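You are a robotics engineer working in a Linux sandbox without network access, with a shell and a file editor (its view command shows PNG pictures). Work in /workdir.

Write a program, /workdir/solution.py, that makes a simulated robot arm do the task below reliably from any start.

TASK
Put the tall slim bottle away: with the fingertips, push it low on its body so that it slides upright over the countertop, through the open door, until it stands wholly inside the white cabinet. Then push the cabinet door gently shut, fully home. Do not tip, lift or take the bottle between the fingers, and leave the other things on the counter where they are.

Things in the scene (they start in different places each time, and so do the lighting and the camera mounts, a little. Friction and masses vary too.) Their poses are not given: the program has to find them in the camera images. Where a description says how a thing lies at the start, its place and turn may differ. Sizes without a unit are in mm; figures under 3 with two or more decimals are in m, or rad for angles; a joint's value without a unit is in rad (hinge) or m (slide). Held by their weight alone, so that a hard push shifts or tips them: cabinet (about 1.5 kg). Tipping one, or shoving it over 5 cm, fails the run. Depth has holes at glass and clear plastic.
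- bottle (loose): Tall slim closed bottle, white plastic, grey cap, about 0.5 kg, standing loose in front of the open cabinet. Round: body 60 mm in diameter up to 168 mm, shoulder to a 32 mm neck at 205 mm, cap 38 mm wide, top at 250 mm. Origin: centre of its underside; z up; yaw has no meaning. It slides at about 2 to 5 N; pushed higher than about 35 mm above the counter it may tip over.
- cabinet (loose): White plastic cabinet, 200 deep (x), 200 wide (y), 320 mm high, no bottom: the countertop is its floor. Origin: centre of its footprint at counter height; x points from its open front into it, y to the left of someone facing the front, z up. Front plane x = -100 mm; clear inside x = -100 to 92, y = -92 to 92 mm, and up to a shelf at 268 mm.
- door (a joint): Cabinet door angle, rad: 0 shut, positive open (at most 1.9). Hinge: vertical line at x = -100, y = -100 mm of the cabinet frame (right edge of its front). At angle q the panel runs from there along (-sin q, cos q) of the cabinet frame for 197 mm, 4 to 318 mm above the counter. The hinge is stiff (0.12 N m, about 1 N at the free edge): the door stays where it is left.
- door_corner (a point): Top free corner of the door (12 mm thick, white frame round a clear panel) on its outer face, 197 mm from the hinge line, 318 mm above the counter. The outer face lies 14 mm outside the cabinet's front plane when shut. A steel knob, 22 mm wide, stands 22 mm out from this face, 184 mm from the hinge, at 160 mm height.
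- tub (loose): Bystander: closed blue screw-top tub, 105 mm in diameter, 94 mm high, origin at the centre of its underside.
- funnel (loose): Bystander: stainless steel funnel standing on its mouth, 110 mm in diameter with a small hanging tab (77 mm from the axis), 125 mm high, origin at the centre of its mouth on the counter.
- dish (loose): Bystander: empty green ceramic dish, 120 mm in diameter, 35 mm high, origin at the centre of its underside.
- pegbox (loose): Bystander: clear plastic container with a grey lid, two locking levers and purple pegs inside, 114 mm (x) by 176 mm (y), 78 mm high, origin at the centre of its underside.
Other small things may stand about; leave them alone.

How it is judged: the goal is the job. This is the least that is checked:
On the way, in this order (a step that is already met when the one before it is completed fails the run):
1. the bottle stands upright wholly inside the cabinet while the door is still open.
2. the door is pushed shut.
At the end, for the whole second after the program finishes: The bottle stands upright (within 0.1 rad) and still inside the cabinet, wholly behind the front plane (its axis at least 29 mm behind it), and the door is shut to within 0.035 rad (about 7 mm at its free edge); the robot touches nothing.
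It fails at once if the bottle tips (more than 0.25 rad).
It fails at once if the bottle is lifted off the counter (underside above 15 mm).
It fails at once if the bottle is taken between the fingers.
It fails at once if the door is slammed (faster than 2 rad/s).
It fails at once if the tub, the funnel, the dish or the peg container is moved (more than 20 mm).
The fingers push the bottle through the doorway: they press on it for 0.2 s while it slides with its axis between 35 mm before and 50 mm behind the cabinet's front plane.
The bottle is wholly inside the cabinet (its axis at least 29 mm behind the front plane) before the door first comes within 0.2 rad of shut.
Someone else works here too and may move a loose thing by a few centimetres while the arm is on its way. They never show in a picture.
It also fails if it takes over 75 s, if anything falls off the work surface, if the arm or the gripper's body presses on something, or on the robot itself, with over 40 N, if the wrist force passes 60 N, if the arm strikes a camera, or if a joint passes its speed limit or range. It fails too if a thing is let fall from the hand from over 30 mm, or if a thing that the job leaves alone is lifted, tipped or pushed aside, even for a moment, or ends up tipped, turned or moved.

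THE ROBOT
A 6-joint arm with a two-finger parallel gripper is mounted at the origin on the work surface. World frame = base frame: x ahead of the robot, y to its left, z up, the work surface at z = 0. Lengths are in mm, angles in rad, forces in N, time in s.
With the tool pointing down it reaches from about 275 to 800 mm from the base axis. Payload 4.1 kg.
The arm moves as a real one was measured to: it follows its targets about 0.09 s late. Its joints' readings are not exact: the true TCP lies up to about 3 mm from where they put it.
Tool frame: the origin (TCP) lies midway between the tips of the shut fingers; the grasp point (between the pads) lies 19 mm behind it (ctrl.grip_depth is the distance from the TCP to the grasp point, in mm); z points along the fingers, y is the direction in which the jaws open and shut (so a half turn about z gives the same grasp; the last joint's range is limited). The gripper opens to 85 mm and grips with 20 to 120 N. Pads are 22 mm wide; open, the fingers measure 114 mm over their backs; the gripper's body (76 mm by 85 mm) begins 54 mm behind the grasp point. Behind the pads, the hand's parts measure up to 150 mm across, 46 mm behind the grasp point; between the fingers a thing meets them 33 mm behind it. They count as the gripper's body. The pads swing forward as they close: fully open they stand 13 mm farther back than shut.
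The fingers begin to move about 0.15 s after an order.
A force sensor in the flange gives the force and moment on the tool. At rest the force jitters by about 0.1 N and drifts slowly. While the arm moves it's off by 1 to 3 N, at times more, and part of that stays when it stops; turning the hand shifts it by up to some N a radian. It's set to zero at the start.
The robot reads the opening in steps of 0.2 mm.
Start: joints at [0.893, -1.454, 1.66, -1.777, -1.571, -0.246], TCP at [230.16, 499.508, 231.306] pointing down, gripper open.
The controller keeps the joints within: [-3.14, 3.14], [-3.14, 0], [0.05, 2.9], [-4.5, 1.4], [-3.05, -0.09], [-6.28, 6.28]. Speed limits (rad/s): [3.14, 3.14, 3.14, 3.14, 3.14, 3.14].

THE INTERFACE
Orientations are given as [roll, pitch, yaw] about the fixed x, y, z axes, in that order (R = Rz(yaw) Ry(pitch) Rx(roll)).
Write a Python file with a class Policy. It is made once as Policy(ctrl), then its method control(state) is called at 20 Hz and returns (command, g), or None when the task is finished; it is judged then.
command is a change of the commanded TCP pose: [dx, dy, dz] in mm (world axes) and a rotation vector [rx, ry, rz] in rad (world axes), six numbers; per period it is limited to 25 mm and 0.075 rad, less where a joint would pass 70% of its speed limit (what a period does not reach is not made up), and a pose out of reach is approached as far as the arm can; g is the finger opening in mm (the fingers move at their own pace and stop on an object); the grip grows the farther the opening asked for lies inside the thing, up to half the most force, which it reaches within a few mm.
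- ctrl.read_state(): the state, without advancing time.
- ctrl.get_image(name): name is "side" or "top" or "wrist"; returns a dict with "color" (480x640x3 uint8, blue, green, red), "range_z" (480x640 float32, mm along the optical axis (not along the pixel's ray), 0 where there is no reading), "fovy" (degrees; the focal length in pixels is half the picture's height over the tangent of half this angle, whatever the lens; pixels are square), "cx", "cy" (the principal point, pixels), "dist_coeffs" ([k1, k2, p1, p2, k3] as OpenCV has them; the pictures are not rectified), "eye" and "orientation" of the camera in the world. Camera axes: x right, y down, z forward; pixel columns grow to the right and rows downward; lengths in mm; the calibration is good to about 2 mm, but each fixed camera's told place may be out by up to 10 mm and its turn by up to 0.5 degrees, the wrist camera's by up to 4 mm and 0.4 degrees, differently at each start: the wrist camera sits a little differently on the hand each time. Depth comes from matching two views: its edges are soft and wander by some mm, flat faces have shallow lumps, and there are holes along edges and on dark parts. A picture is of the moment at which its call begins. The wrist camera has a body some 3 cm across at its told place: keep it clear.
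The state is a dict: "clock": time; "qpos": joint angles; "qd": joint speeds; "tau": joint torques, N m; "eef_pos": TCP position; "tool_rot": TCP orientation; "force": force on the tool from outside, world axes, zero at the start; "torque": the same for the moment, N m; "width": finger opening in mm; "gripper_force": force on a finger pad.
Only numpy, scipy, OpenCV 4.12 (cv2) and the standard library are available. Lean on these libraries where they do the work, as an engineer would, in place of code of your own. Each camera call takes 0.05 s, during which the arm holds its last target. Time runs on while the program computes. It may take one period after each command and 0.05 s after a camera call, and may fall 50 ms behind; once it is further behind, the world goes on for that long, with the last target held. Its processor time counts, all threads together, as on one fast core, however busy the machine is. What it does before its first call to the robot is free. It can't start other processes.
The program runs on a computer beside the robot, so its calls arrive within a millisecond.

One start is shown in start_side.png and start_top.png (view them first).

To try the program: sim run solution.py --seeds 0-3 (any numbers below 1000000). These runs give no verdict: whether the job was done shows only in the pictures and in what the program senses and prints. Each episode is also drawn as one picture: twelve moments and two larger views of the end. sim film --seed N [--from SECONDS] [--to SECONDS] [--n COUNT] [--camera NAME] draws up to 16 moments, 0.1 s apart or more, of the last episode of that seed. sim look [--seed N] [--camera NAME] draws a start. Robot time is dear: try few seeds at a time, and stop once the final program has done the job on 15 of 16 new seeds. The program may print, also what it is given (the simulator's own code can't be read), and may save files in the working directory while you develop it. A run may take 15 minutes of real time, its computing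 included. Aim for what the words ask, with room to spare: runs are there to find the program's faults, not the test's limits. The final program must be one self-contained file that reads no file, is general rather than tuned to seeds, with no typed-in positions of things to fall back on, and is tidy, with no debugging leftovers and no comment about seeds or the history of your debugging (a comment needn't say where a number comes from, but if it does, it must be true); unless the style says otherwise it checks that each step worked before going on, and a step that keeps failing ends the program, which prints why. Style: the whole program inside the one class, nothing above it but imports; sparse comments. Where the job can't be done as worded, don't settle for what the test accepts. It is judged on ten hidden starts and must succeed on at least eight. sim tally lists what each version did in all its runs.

View /workdir/start_side.png

View /workdir/start_top.png

```bash
cd /workdir; ls -la; sim --help; sim run --help; sim film --help; sim look --help; nproc; python3 -c "import matplotlib; print(1)"; python3 --version
```

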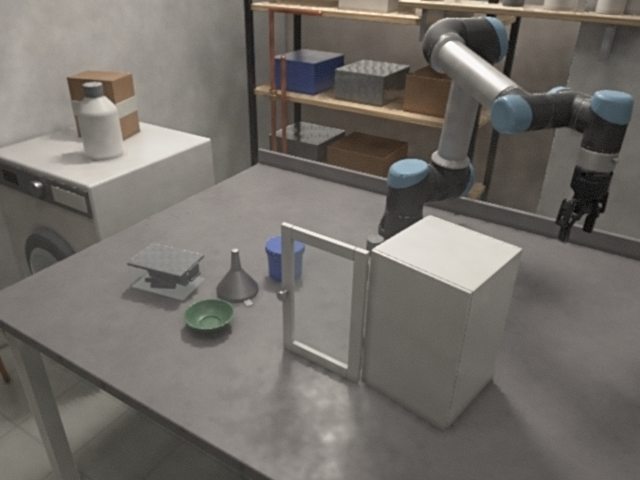

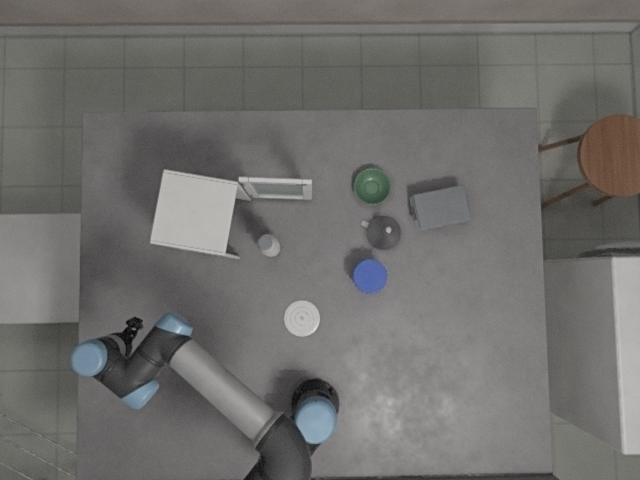

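```text
total 744
drwxr-xr-x  3 agent agent   4096 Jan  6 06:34 .
drwxr-xr-x 23 root  root    4096 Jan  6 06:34 ..
drwxr-xr-x  2 agent agent   4096 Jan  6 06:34 pics
-rw-r--r--  1 agent agent 378557 Jan  1  1970 start_side.png
-rw-r--r--  1 agent agent 366098 Jan  1  1970 start_top.png
usage: sim [-h] {run,look,film,tally} ...

positional arguments:
  {run,look,film,tally}

options:
  -h, --help            show this help message and exit
usage: sim run [-h] [--seeds SEEDS] [--film] program

positional arguments:
  program

options:
  -h, --help     show this help message and exit
  --seeds SEEDS
  --film
usage: sim film [-h] [--seed SEED] [--from START] [--to STOP] [--n N]
                [--camera CAMERA]

options:
  -h, --help       show this help message and exit
  --seed SEED
  --from START
  --to STOP
  --n N
  --camera CAMERA
usage: sim look [-h] [--seed SEED] [--camera CAMERA]

options:
  -h, --help       show this help message and exit
  --seed SEED
  --camera CAMERA
4
Python 3.13.15
Traceback (most recent call last):
  File "<string>", line 1, in <module>
    import matplotlib; print(1)
    ^^^^^^^^^^^^^^^^^
ModuleNotFoundError: No module named 'matplotlib'
```

```bash
cd /workdir; mkdir -p data; for s in 0 1 2 3 4 5 6 7; do sim look --seed $s --camera top; done; sim look --seed 0 --camera wrist; ls pics; sim tally
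```

```text
picture: /workdir/pics/look_1.png
picture: /workdir/pics/look_2.png
picture: /workdir/pics/look_3.png
picture: /workdir/pics/look_4.png
picture: /workdir/pics/look_5.png
picture: /workdir/pics/look_6.png
picture: /workdir/pics/look_7.png
picture: /workdir/pics/look_8.png
picture: /workdir/pics/look_9.png
look_1.png
look_2.png
look_3.png
look_4.png
look_5.png
look_6.png
look_7.png
look_8.png
look_9.png
no runs yet
```

```bash
cd /workdir; for s in 8 9 10 11; do sim look --seed $s --camera top; done; python3 -c "
import cv2,numpy as np
im=[cv2.imread(f'pics/look_{i}.png') for i in [1,2,3,4,5,6,7,8,10,11,12,13]]
print(im[0].shape)
cv2.imwrite('m.png',np.vstack([np.hstack([x[60:480,60:580] for x in im[i*4:i*4+4]]) for i in range(3)]))"
```

View /workdir/m.png

View /workdir/pics/look_9.png

```text
picture: /workdir/pics/look_10.png
picture: /workdir/pics/look_11.png
picture: /workdir/pics/look_12.png
picture: /workdir/pics/look_13.png
(480, 640, 3)
```

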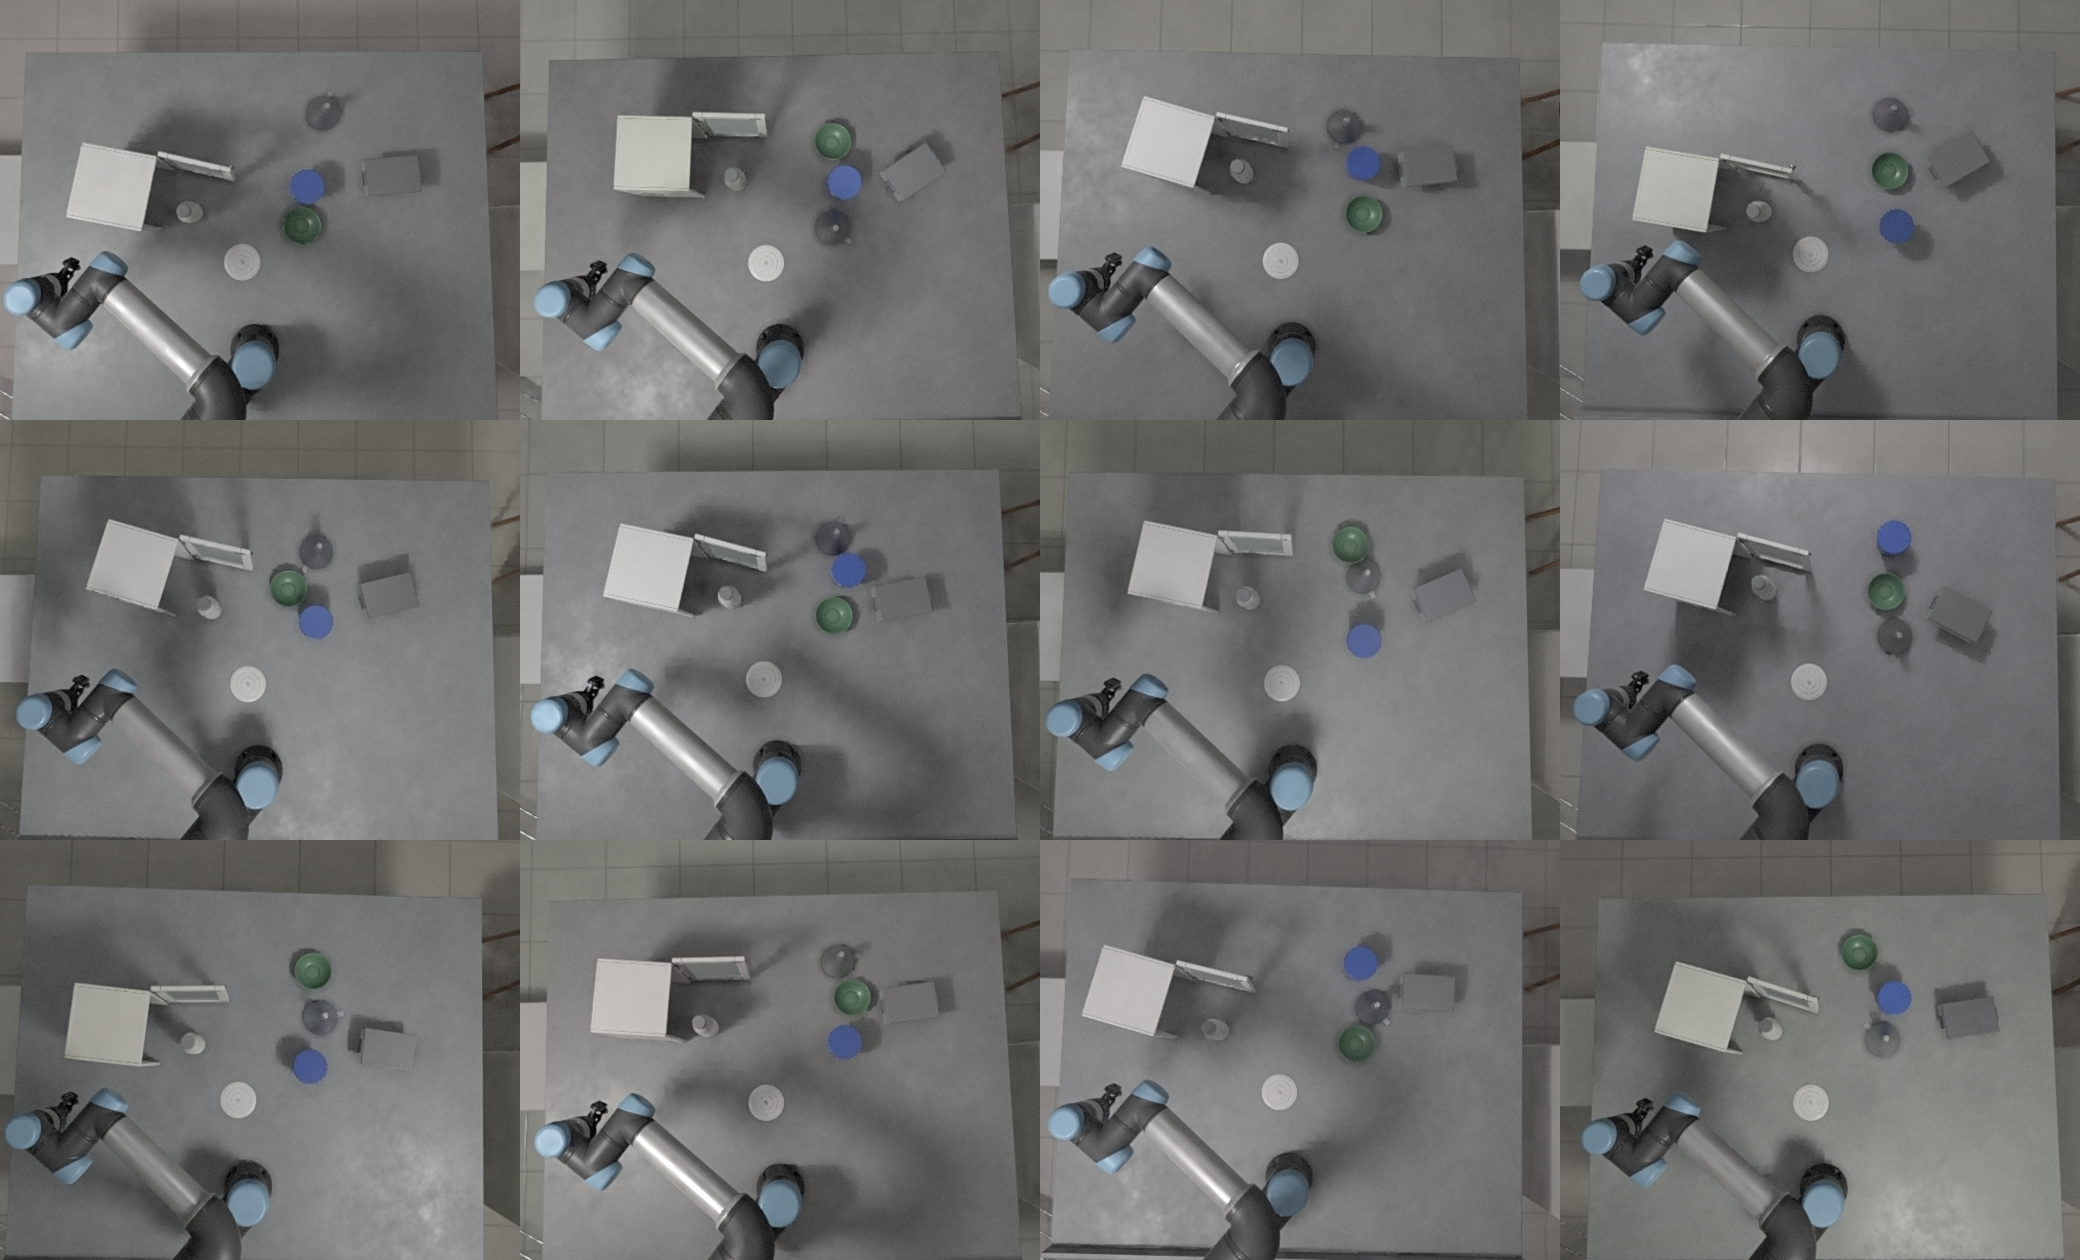

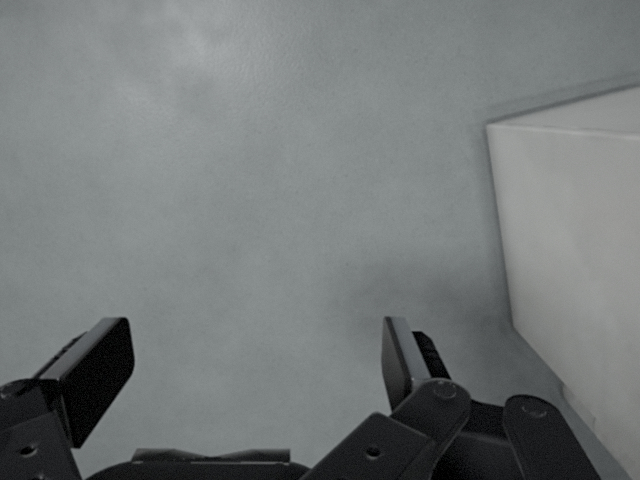

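```bash
cd /workdir; cat > cap.py <<'E'
import pickle,time,numpy as np,os
class Policy:
    def __init__(s,c):
        s.c=c
    def control(s,st):
        d={n:s.c.get_image(n) for n in ('top','side','wrist')}
        d['top2']=s.c.get_image('top')
        d['st']=st
        k=len(os.listdir('/workdir/data'))
        pickle.dump(d,open(f'/workdir/data/c{k}.pkl','wb'))
        print(st, [a for a in dir(s.c) if a[0]!='_'])
        for n in ('top','side','wrist'): print(n,{k:v for k,v in d[n].items() if k not in('color','range_z')})
        return None
E
sim run cap.py --seeds 0-5; ls data
```

```text
seed 0: ran (1.5 s)
  peaks (forces smoothed over 0.04 s; joint_speed as a share of its limit): {'wrist_N': 0.03, 'joint_speed': 0.0}
  printed:
    {'clock': 0.0, 'qpos': array([ 0.892884, -1.453512,  1.660032, -1.777296, -1.5708  , -0.246132]), 'qd': array([ 8.19934598e-04, -5.66645049e-04, -2.02979375e-03,  2.72623176e-05,
           -2.46349621e-03,  4.60775065e-04]), 'tau': array([ 4.51252979e-03, -2.79283911e+01, -2.26639335e+01, -2.51742910e+00,
           -3.93220891e-03,  2.11228854e-03]), 'eef_pos': array([230.15960215, 499.49359421, 231.29665076]), 'tool_rot': array([-3.14159126e+00,  2.06091810e-05,  1.13901600e+00]), 'force': array([0., 0., 0.]), 'torque': array([-7.81701398e-05, -1.09987884e-03,  6.65328149e-04]), 'gripper_force': 0.0, 'width': 85.34} ['MotionError', 'get_image', 'grip_depth', 'read_state']
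    top {'fovy': 47.350051062167054, 'cx': 320.3933891512885, 'cy': 234.26836587528527, 'dist_coeffs': array([0.00344321, 0.        , 0.        , 0.        , 0.        ]), 'eye': array([ 391.63387095,  -15.8441675 , 1752.13047256]), 'orientation': array([-3.05159145e+00, -6.99529902e-04, -1.58098853e+00])}
    side {'fovy': 48.29022680050287, 'cx': 315.6584054665056, 'cy': 241.39843185272935, 'dist_coeffs': array([-0.0191424,  0.       ,  0.       ,  0.       ,  0.       ]), 'eye': array([1428.89872393,  561.38020617,  779.52631563]), 'orientation': array([-2.07100413, -0.02061821,  2.1568103 ])}
    wrist {'fovy': 59.10897992202429, 'cx': 320.51087589199574, 'cy': 237.87772600218085, 'dist_coeffs': array([-0.03569562,  0.        ,  0.        ,  0.        ,  0.        ]), 'eye': array([282.05639006, 555.87879624, 373.38431633]), 'orientation': array([ 2.85448493e+00, -7.39462006e-04, -4.32873489e-01])}
seed 1: ran (1.5 s)
  peaks (forces smoothed over 0.04 s; joint_speed as a share of its limit): {'wrist_N': 0.03, 'joint_speed': 0.0}
  printed:
    {'clock': 0.0, 'qpos': array([ 0.892908, -1.453488,  1.660008, -1.777308, -1.5708  , -0.246096]), 'qd': array([-0.00032824,  0.00024274, -0.00178491,  0.00064919,  0.00073153,
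            0.00190951]), 'tau': array([ 5.64273016e-03, -2.79352254e+01, -2.26613540e+01, -2.51665510e+00,
            1.82704063e-03,  4.88097034e-03]), 'eef_pos': array([230.15602477, 499.5095635 , 231.29665703]), 'tool_rot': array([3.14159112e+00, 8.97078027e-06, 1.13900400e+00]), 'force': array([0., 0., 0.]), 'torque': array([0.01274822, 0.00849832, 0.00480367]), 'gripper_force': 0.0, 'width': 85.34} ['MotionError', 'get_image', 'grip_depth', 'read_state']
    top {'fovy': 47.350051062167054, 'cx': 320.3933891512885, 'cy': 234.26836587528527, 'dist_coeffs': array([0.00344321, 0.        , 0.        , 0.        , 0.        ]), 'eye': array([ 369.1807429 ,   -3.76168194, 1770.01389196]), 'orientation': array([-3.04455397,  0.00651601, -1.59077003])}
    side {'fovy': 48.29022680050287, 'cx': 315.6584054665056, 'cy': 241.39843185272935, 'dist_coeffs': array([-0.0191424,  0.       ,  0.       ,  0.       ,  0.       ]), 'eye': array([1428.57701339,  575.29331192,  794.42536411]), 'orientation': array([-2.08069052,  0.02106522,  2.13140248])}
    wrist {'fovy': 59.10897992202429, 'cx': 320.51087589199574, 'cy': 237.87772600218085, 'dist_coeffs': array([-0.03569562,  0.        ,  0.        ,  0.        ,  0.        ]), 'eye': array([282.05466876, 555.87979489, 373.38386707]), 'orientation': array([ 2.85448493e+00, -7.39462006e-04, -4.32873489e-01])}
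seed 2: ran (1.5 s)
  peaks (forces smoothed over 0.04 s; joint_speed as a share of its limit): {'wrist_N': 0.03, 'joint_speed': 0.0}
  printed:
    {'clock': 0.0, 'qpos': array([ 0.892932, -1.453488,  1.66002 , -1.777296, -1.570812, -0.246072]), 'qd': array([-5.35296364e-04, -7.93904698e-04,  6.88782715e-04,  1.31735107e-03,
           -7.29954157e-05, -7.60096191e-04]), 'tau': array([ 4.53125274e-03, -2.79398195e+01, -2.26641372e+01, -2.51753299e+00,
           -3.45929726e-03, -3.72668529e-03]), 'eef_pos': array([230.14187199, 499.50716731, 231.28965316]), 'tool_rot': array([3.14158533e+00, 3.51709395e-05, 1.13900400e+00]), 'force': array([0., 0., 0.]), 'torque': array([-0.0001957 ,  0.00185204,  0.00139661]), 'gripper_force': 0.0, 'width': 85.34} ['MotionError', 'get_image', 'grip_depth', 'read_state']
    top {'fovy': 47.350051062167054, 'cx': 320.3933891512885, 'cy': 234.26836587528527, 'dist_coeffs': array([0.00344321, 0.        , 0.        , 0.        , 0.        ]), 'eye': array([ 384.11670705,   11.28070204, 1779.79229147]), 'orientation': array([-3.04516358, -0.01836339, -1.55685224])}
    side {'fovy': 48.29022680050287, 'cx': 315.6584054665056, 'cy': 241.39843185272935, 'dist_coeffs': array([-0.0191424,  0.       ,  0.       ,  0.       ,  0.       ]), 'eye': array([1425.95706095,  581.68874882,  816.88948652]), 'orientation': array([-2.10802099, -0.00706012,  2.17937875])}
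    wrist {'fovy': 59.10897992202429, 'cx': 320.51087589199574, 'cy': 237.87772600218085, 'dist_coeffs': array([-0.03569562,  0.        ,  0.        ,  0.        ,  0.        ]), 'eye': array([282.0491251 , 555.88223554, 373.381573  ]), 'orientation': array([ 2.85448493e+00, -7.39462006e-04, -4.32873489e-01])}
seed 3: ran (1.5 s)
  peaks (forces smoothed over 0.04 s; joint_speed as a share of its limit): {'wrist_N': 0.03, 'joint_speed': 0.0}
  printed:
    {'clock': 0.0, 'qpos': array([ 0.892908, -1.453488,  1.659996, -1.777296, -1.570776, -0.246096]), 'qd': array([-0.00080873,  0.00077964, -0.00018536,  0.00164786, -0.00140706,
           -0.00037019]), 'tau': array([ 1.69139235e-04, -2.79475381e+01, -2.26653113e+01, -2.51168585e+00,
           -9.99898847e-04, -7.19843936e-04]), 'eef_pos': array([230.15151887, 499.5144299 , 231.30126113]), 'tool_rot': array([-3.14157091e+00,  3.12391349e-06,  1.13900400e+00]), 'force': array([0., 0., 0.]), 'torque': array([-0.01003597,  0.00157191,  0.00765067]), 'gripper_force': 0.0, 'width': 85.34} ['MotionError', 'get_image', 'grip_depth', 'read_state']
    top {'fovy': 47.350051062167054, 'cx': 320.3933891512885, 'cy': 234.26836587528527, 'dist_coeffs': array([0.00344321, 0.        , 0.        , 0.        , 0.        ]), 'eye': array([ 396.68098667,   -5.26853218, 1779.85879038]), 'orientation': array([-3.06979342e+00,  2.63999307e-03, -1.54726238e+00])}
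    side {'fovy': 48.29022680050287, 'cx': 315.6584054665056, 'cy': 241.39843185272935, 'dist_coeffs': array([-0.0191424,  0.       ,  0.       ,  0.       ,  0.       ]), 'eye': array([1408.35584985,  589.06902974,  782.10861521]), 'orientation': array([-2.05823669e+00, -8.22939373e-04,  2.16877622e+00])}
    wrist {'fovy': 59.10897992202429, 'cx': 320.51087589199574, 'cy': 237.87772600218085, 'dist_coeffs': array([-0.03569562,  0.        ,  0.        ,  0.        ,  0.        ]), 'eye': array([282.05432713, 555.88040789, 373.38426074]), 'orientation': array([ 2.85448493e+00, -7.39462006e-04, -4.32873489e-01])}
seed 4: ran (1.5 s)
  peaks (forces smoothed over 0.04 s; joint_speed as a share of its limit): {'wrist_N': 0.03, 'joint_speed': 0.0}
  printed:
    {'clock': 0.0, 'qpos': array([ 0.892908, -1.453488,  1.660008, -1.777284, -1.570788, -0.246096]), 'qd': array([-1.91807910e-04,  3.43224357e-04, -8.39332852e-04, -2.28427287e-05,
           -1.84539656e-03,  8.55729153e-04]), 'tau': array([ 3.62233164e-03, -2.79438633e+01, -2.26653347e+01, -2.51546619e+00,
           -8.12028651e-03, -2.82446106e-03]), 'eef_pos': array([230.14935423, 499.50651019, 231.29425717]), 'tool_rot': array([-3.14157670e+00,  2.93242485e-05,  1.13900400e+00]), 'force': array([0., 0., 0.]), 'torque': array([ 0.0017803 , -0.00332976,  0.01558163]), 'gripper_force': 0.0, 'width': 85.34} ['MotionError', 'get_image', 'grip_depth', 'read_state']
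    top {'fovy': 47.350051062167054, 'cx': 320.3933891512885, 'cy': 234.26836587528527, 'dist_coeffs': array([0.00344321, 0.        , 0.        , 0.        , 0.        ]), 'eye': array([ 371.05709643,  -17.44533225, 1771.65449428]), 'orientation': array([-3.04229535,  0.01101807, -1.56140779])}
    side {'fovy': 48.29022680050287, 'cx': 315.6584054665056, 'cy': 241.39843185272935, 'dist_coeffs': array([-0.0191424,  0.       ,  0.       ,  0.       ,  0.       ]), 'eye': array([1444.02538905,  546.77297894,  809.07980032]), 'orientation': array([-2.07457837, -0.00958836,  2.12940396])}
    wrist {'fovy': 59.10897992202429, 'cx': 320.51087589199574, 'cy': 237.87772600218085, 'dist_coeffs': array([-0.03569562,  0.        ,  0.        ,  0.        ,  0.        ]), 'eye': array([282.05573222, 555.87909503, 373.38404757]), 'orientation': array([ 2.85448493e+00, -7.39462006e-04, -4.32873489e-01])}
seed 5: ran (1.5 s)
  peaks (forces smoothed over 0.04 s; joint_speed as a share of its limit): {'wrist_N': 0.03, 'joint_speed': 0.0}
  printed:
    {'clock': 0.0, 'qpos': array([ 0.892908, -1.453512,  1.660008, -1.77732 , -1.570788, -0.24612 ]), 'qd': array([ 0.00044083,  0.00170236, -0.00117654, -0.00076364, -0.00056733,
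            0.00043467]), 'tau': array([ 4.13785499e-03, -2.79534155e+01, -2.26705549e+01, -2.51306402e+00,
           -9.51911021e-03,  2.45398347e-03]), 'eef_pos': array([230.15449883, 499.51289962, 231.31065892]), 'tool_rot': array([-3.14159132e+00, -2.88680376e-05,  1.13902800e+00]), 'force': array([0., 0., 0.]), 'torque': array([-0.01499562, -0.00527413, -0.00127934]), 'gripper_force': 0.0, 'width': 85.34} ['MotionError', 'get_image', 'grip_depth', 'read_state']
    top {'fovy': 47.350051062167054, 'cx': 320.3933891512885, 'cy': 234.26836587528527, 'dist_coeffs': array([0.00344321, 0.        , 0.        , 0.        , 0.        ]), 'eye': array([ 381.21097019,    6.7759263 , 1760.50261287]), 'orientation': array([-3.05390756, -0.01223865, -1.58967379])}
    side {'fovy': 48.29022680050287, 'cx': 315.6584054665056, 'cy': 241.39843185272935, 'dist_coeffs': array([-0.0191424,  0.       ,  0.       ,  0.       ,  0.       ]), 'eye': array([1409.40150166,  571.59020976,  802.08997244]), 'orientation': array([-2.07507378,  0.02003728,  2.14597567])}
    wrist {'fovy': 59.10897992202429, 'cx': 320.51087589199574, 'cy': 237.87772600218085, 'dist_coeffs': array([-0.03569562,  0.        ,  0.        ,  0.        ,  0.        ]), 'eye': array([282.05015504, 555.88178082, 373.38199167]), 'orientation': array([ 2.85448493e+00, -7.39462006e-04, -4.32873489e-01])}
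6 run
c0.pkl
c1.pkl
c2.pkl
c3.pkl
c4.pkl
c5.pkl
```

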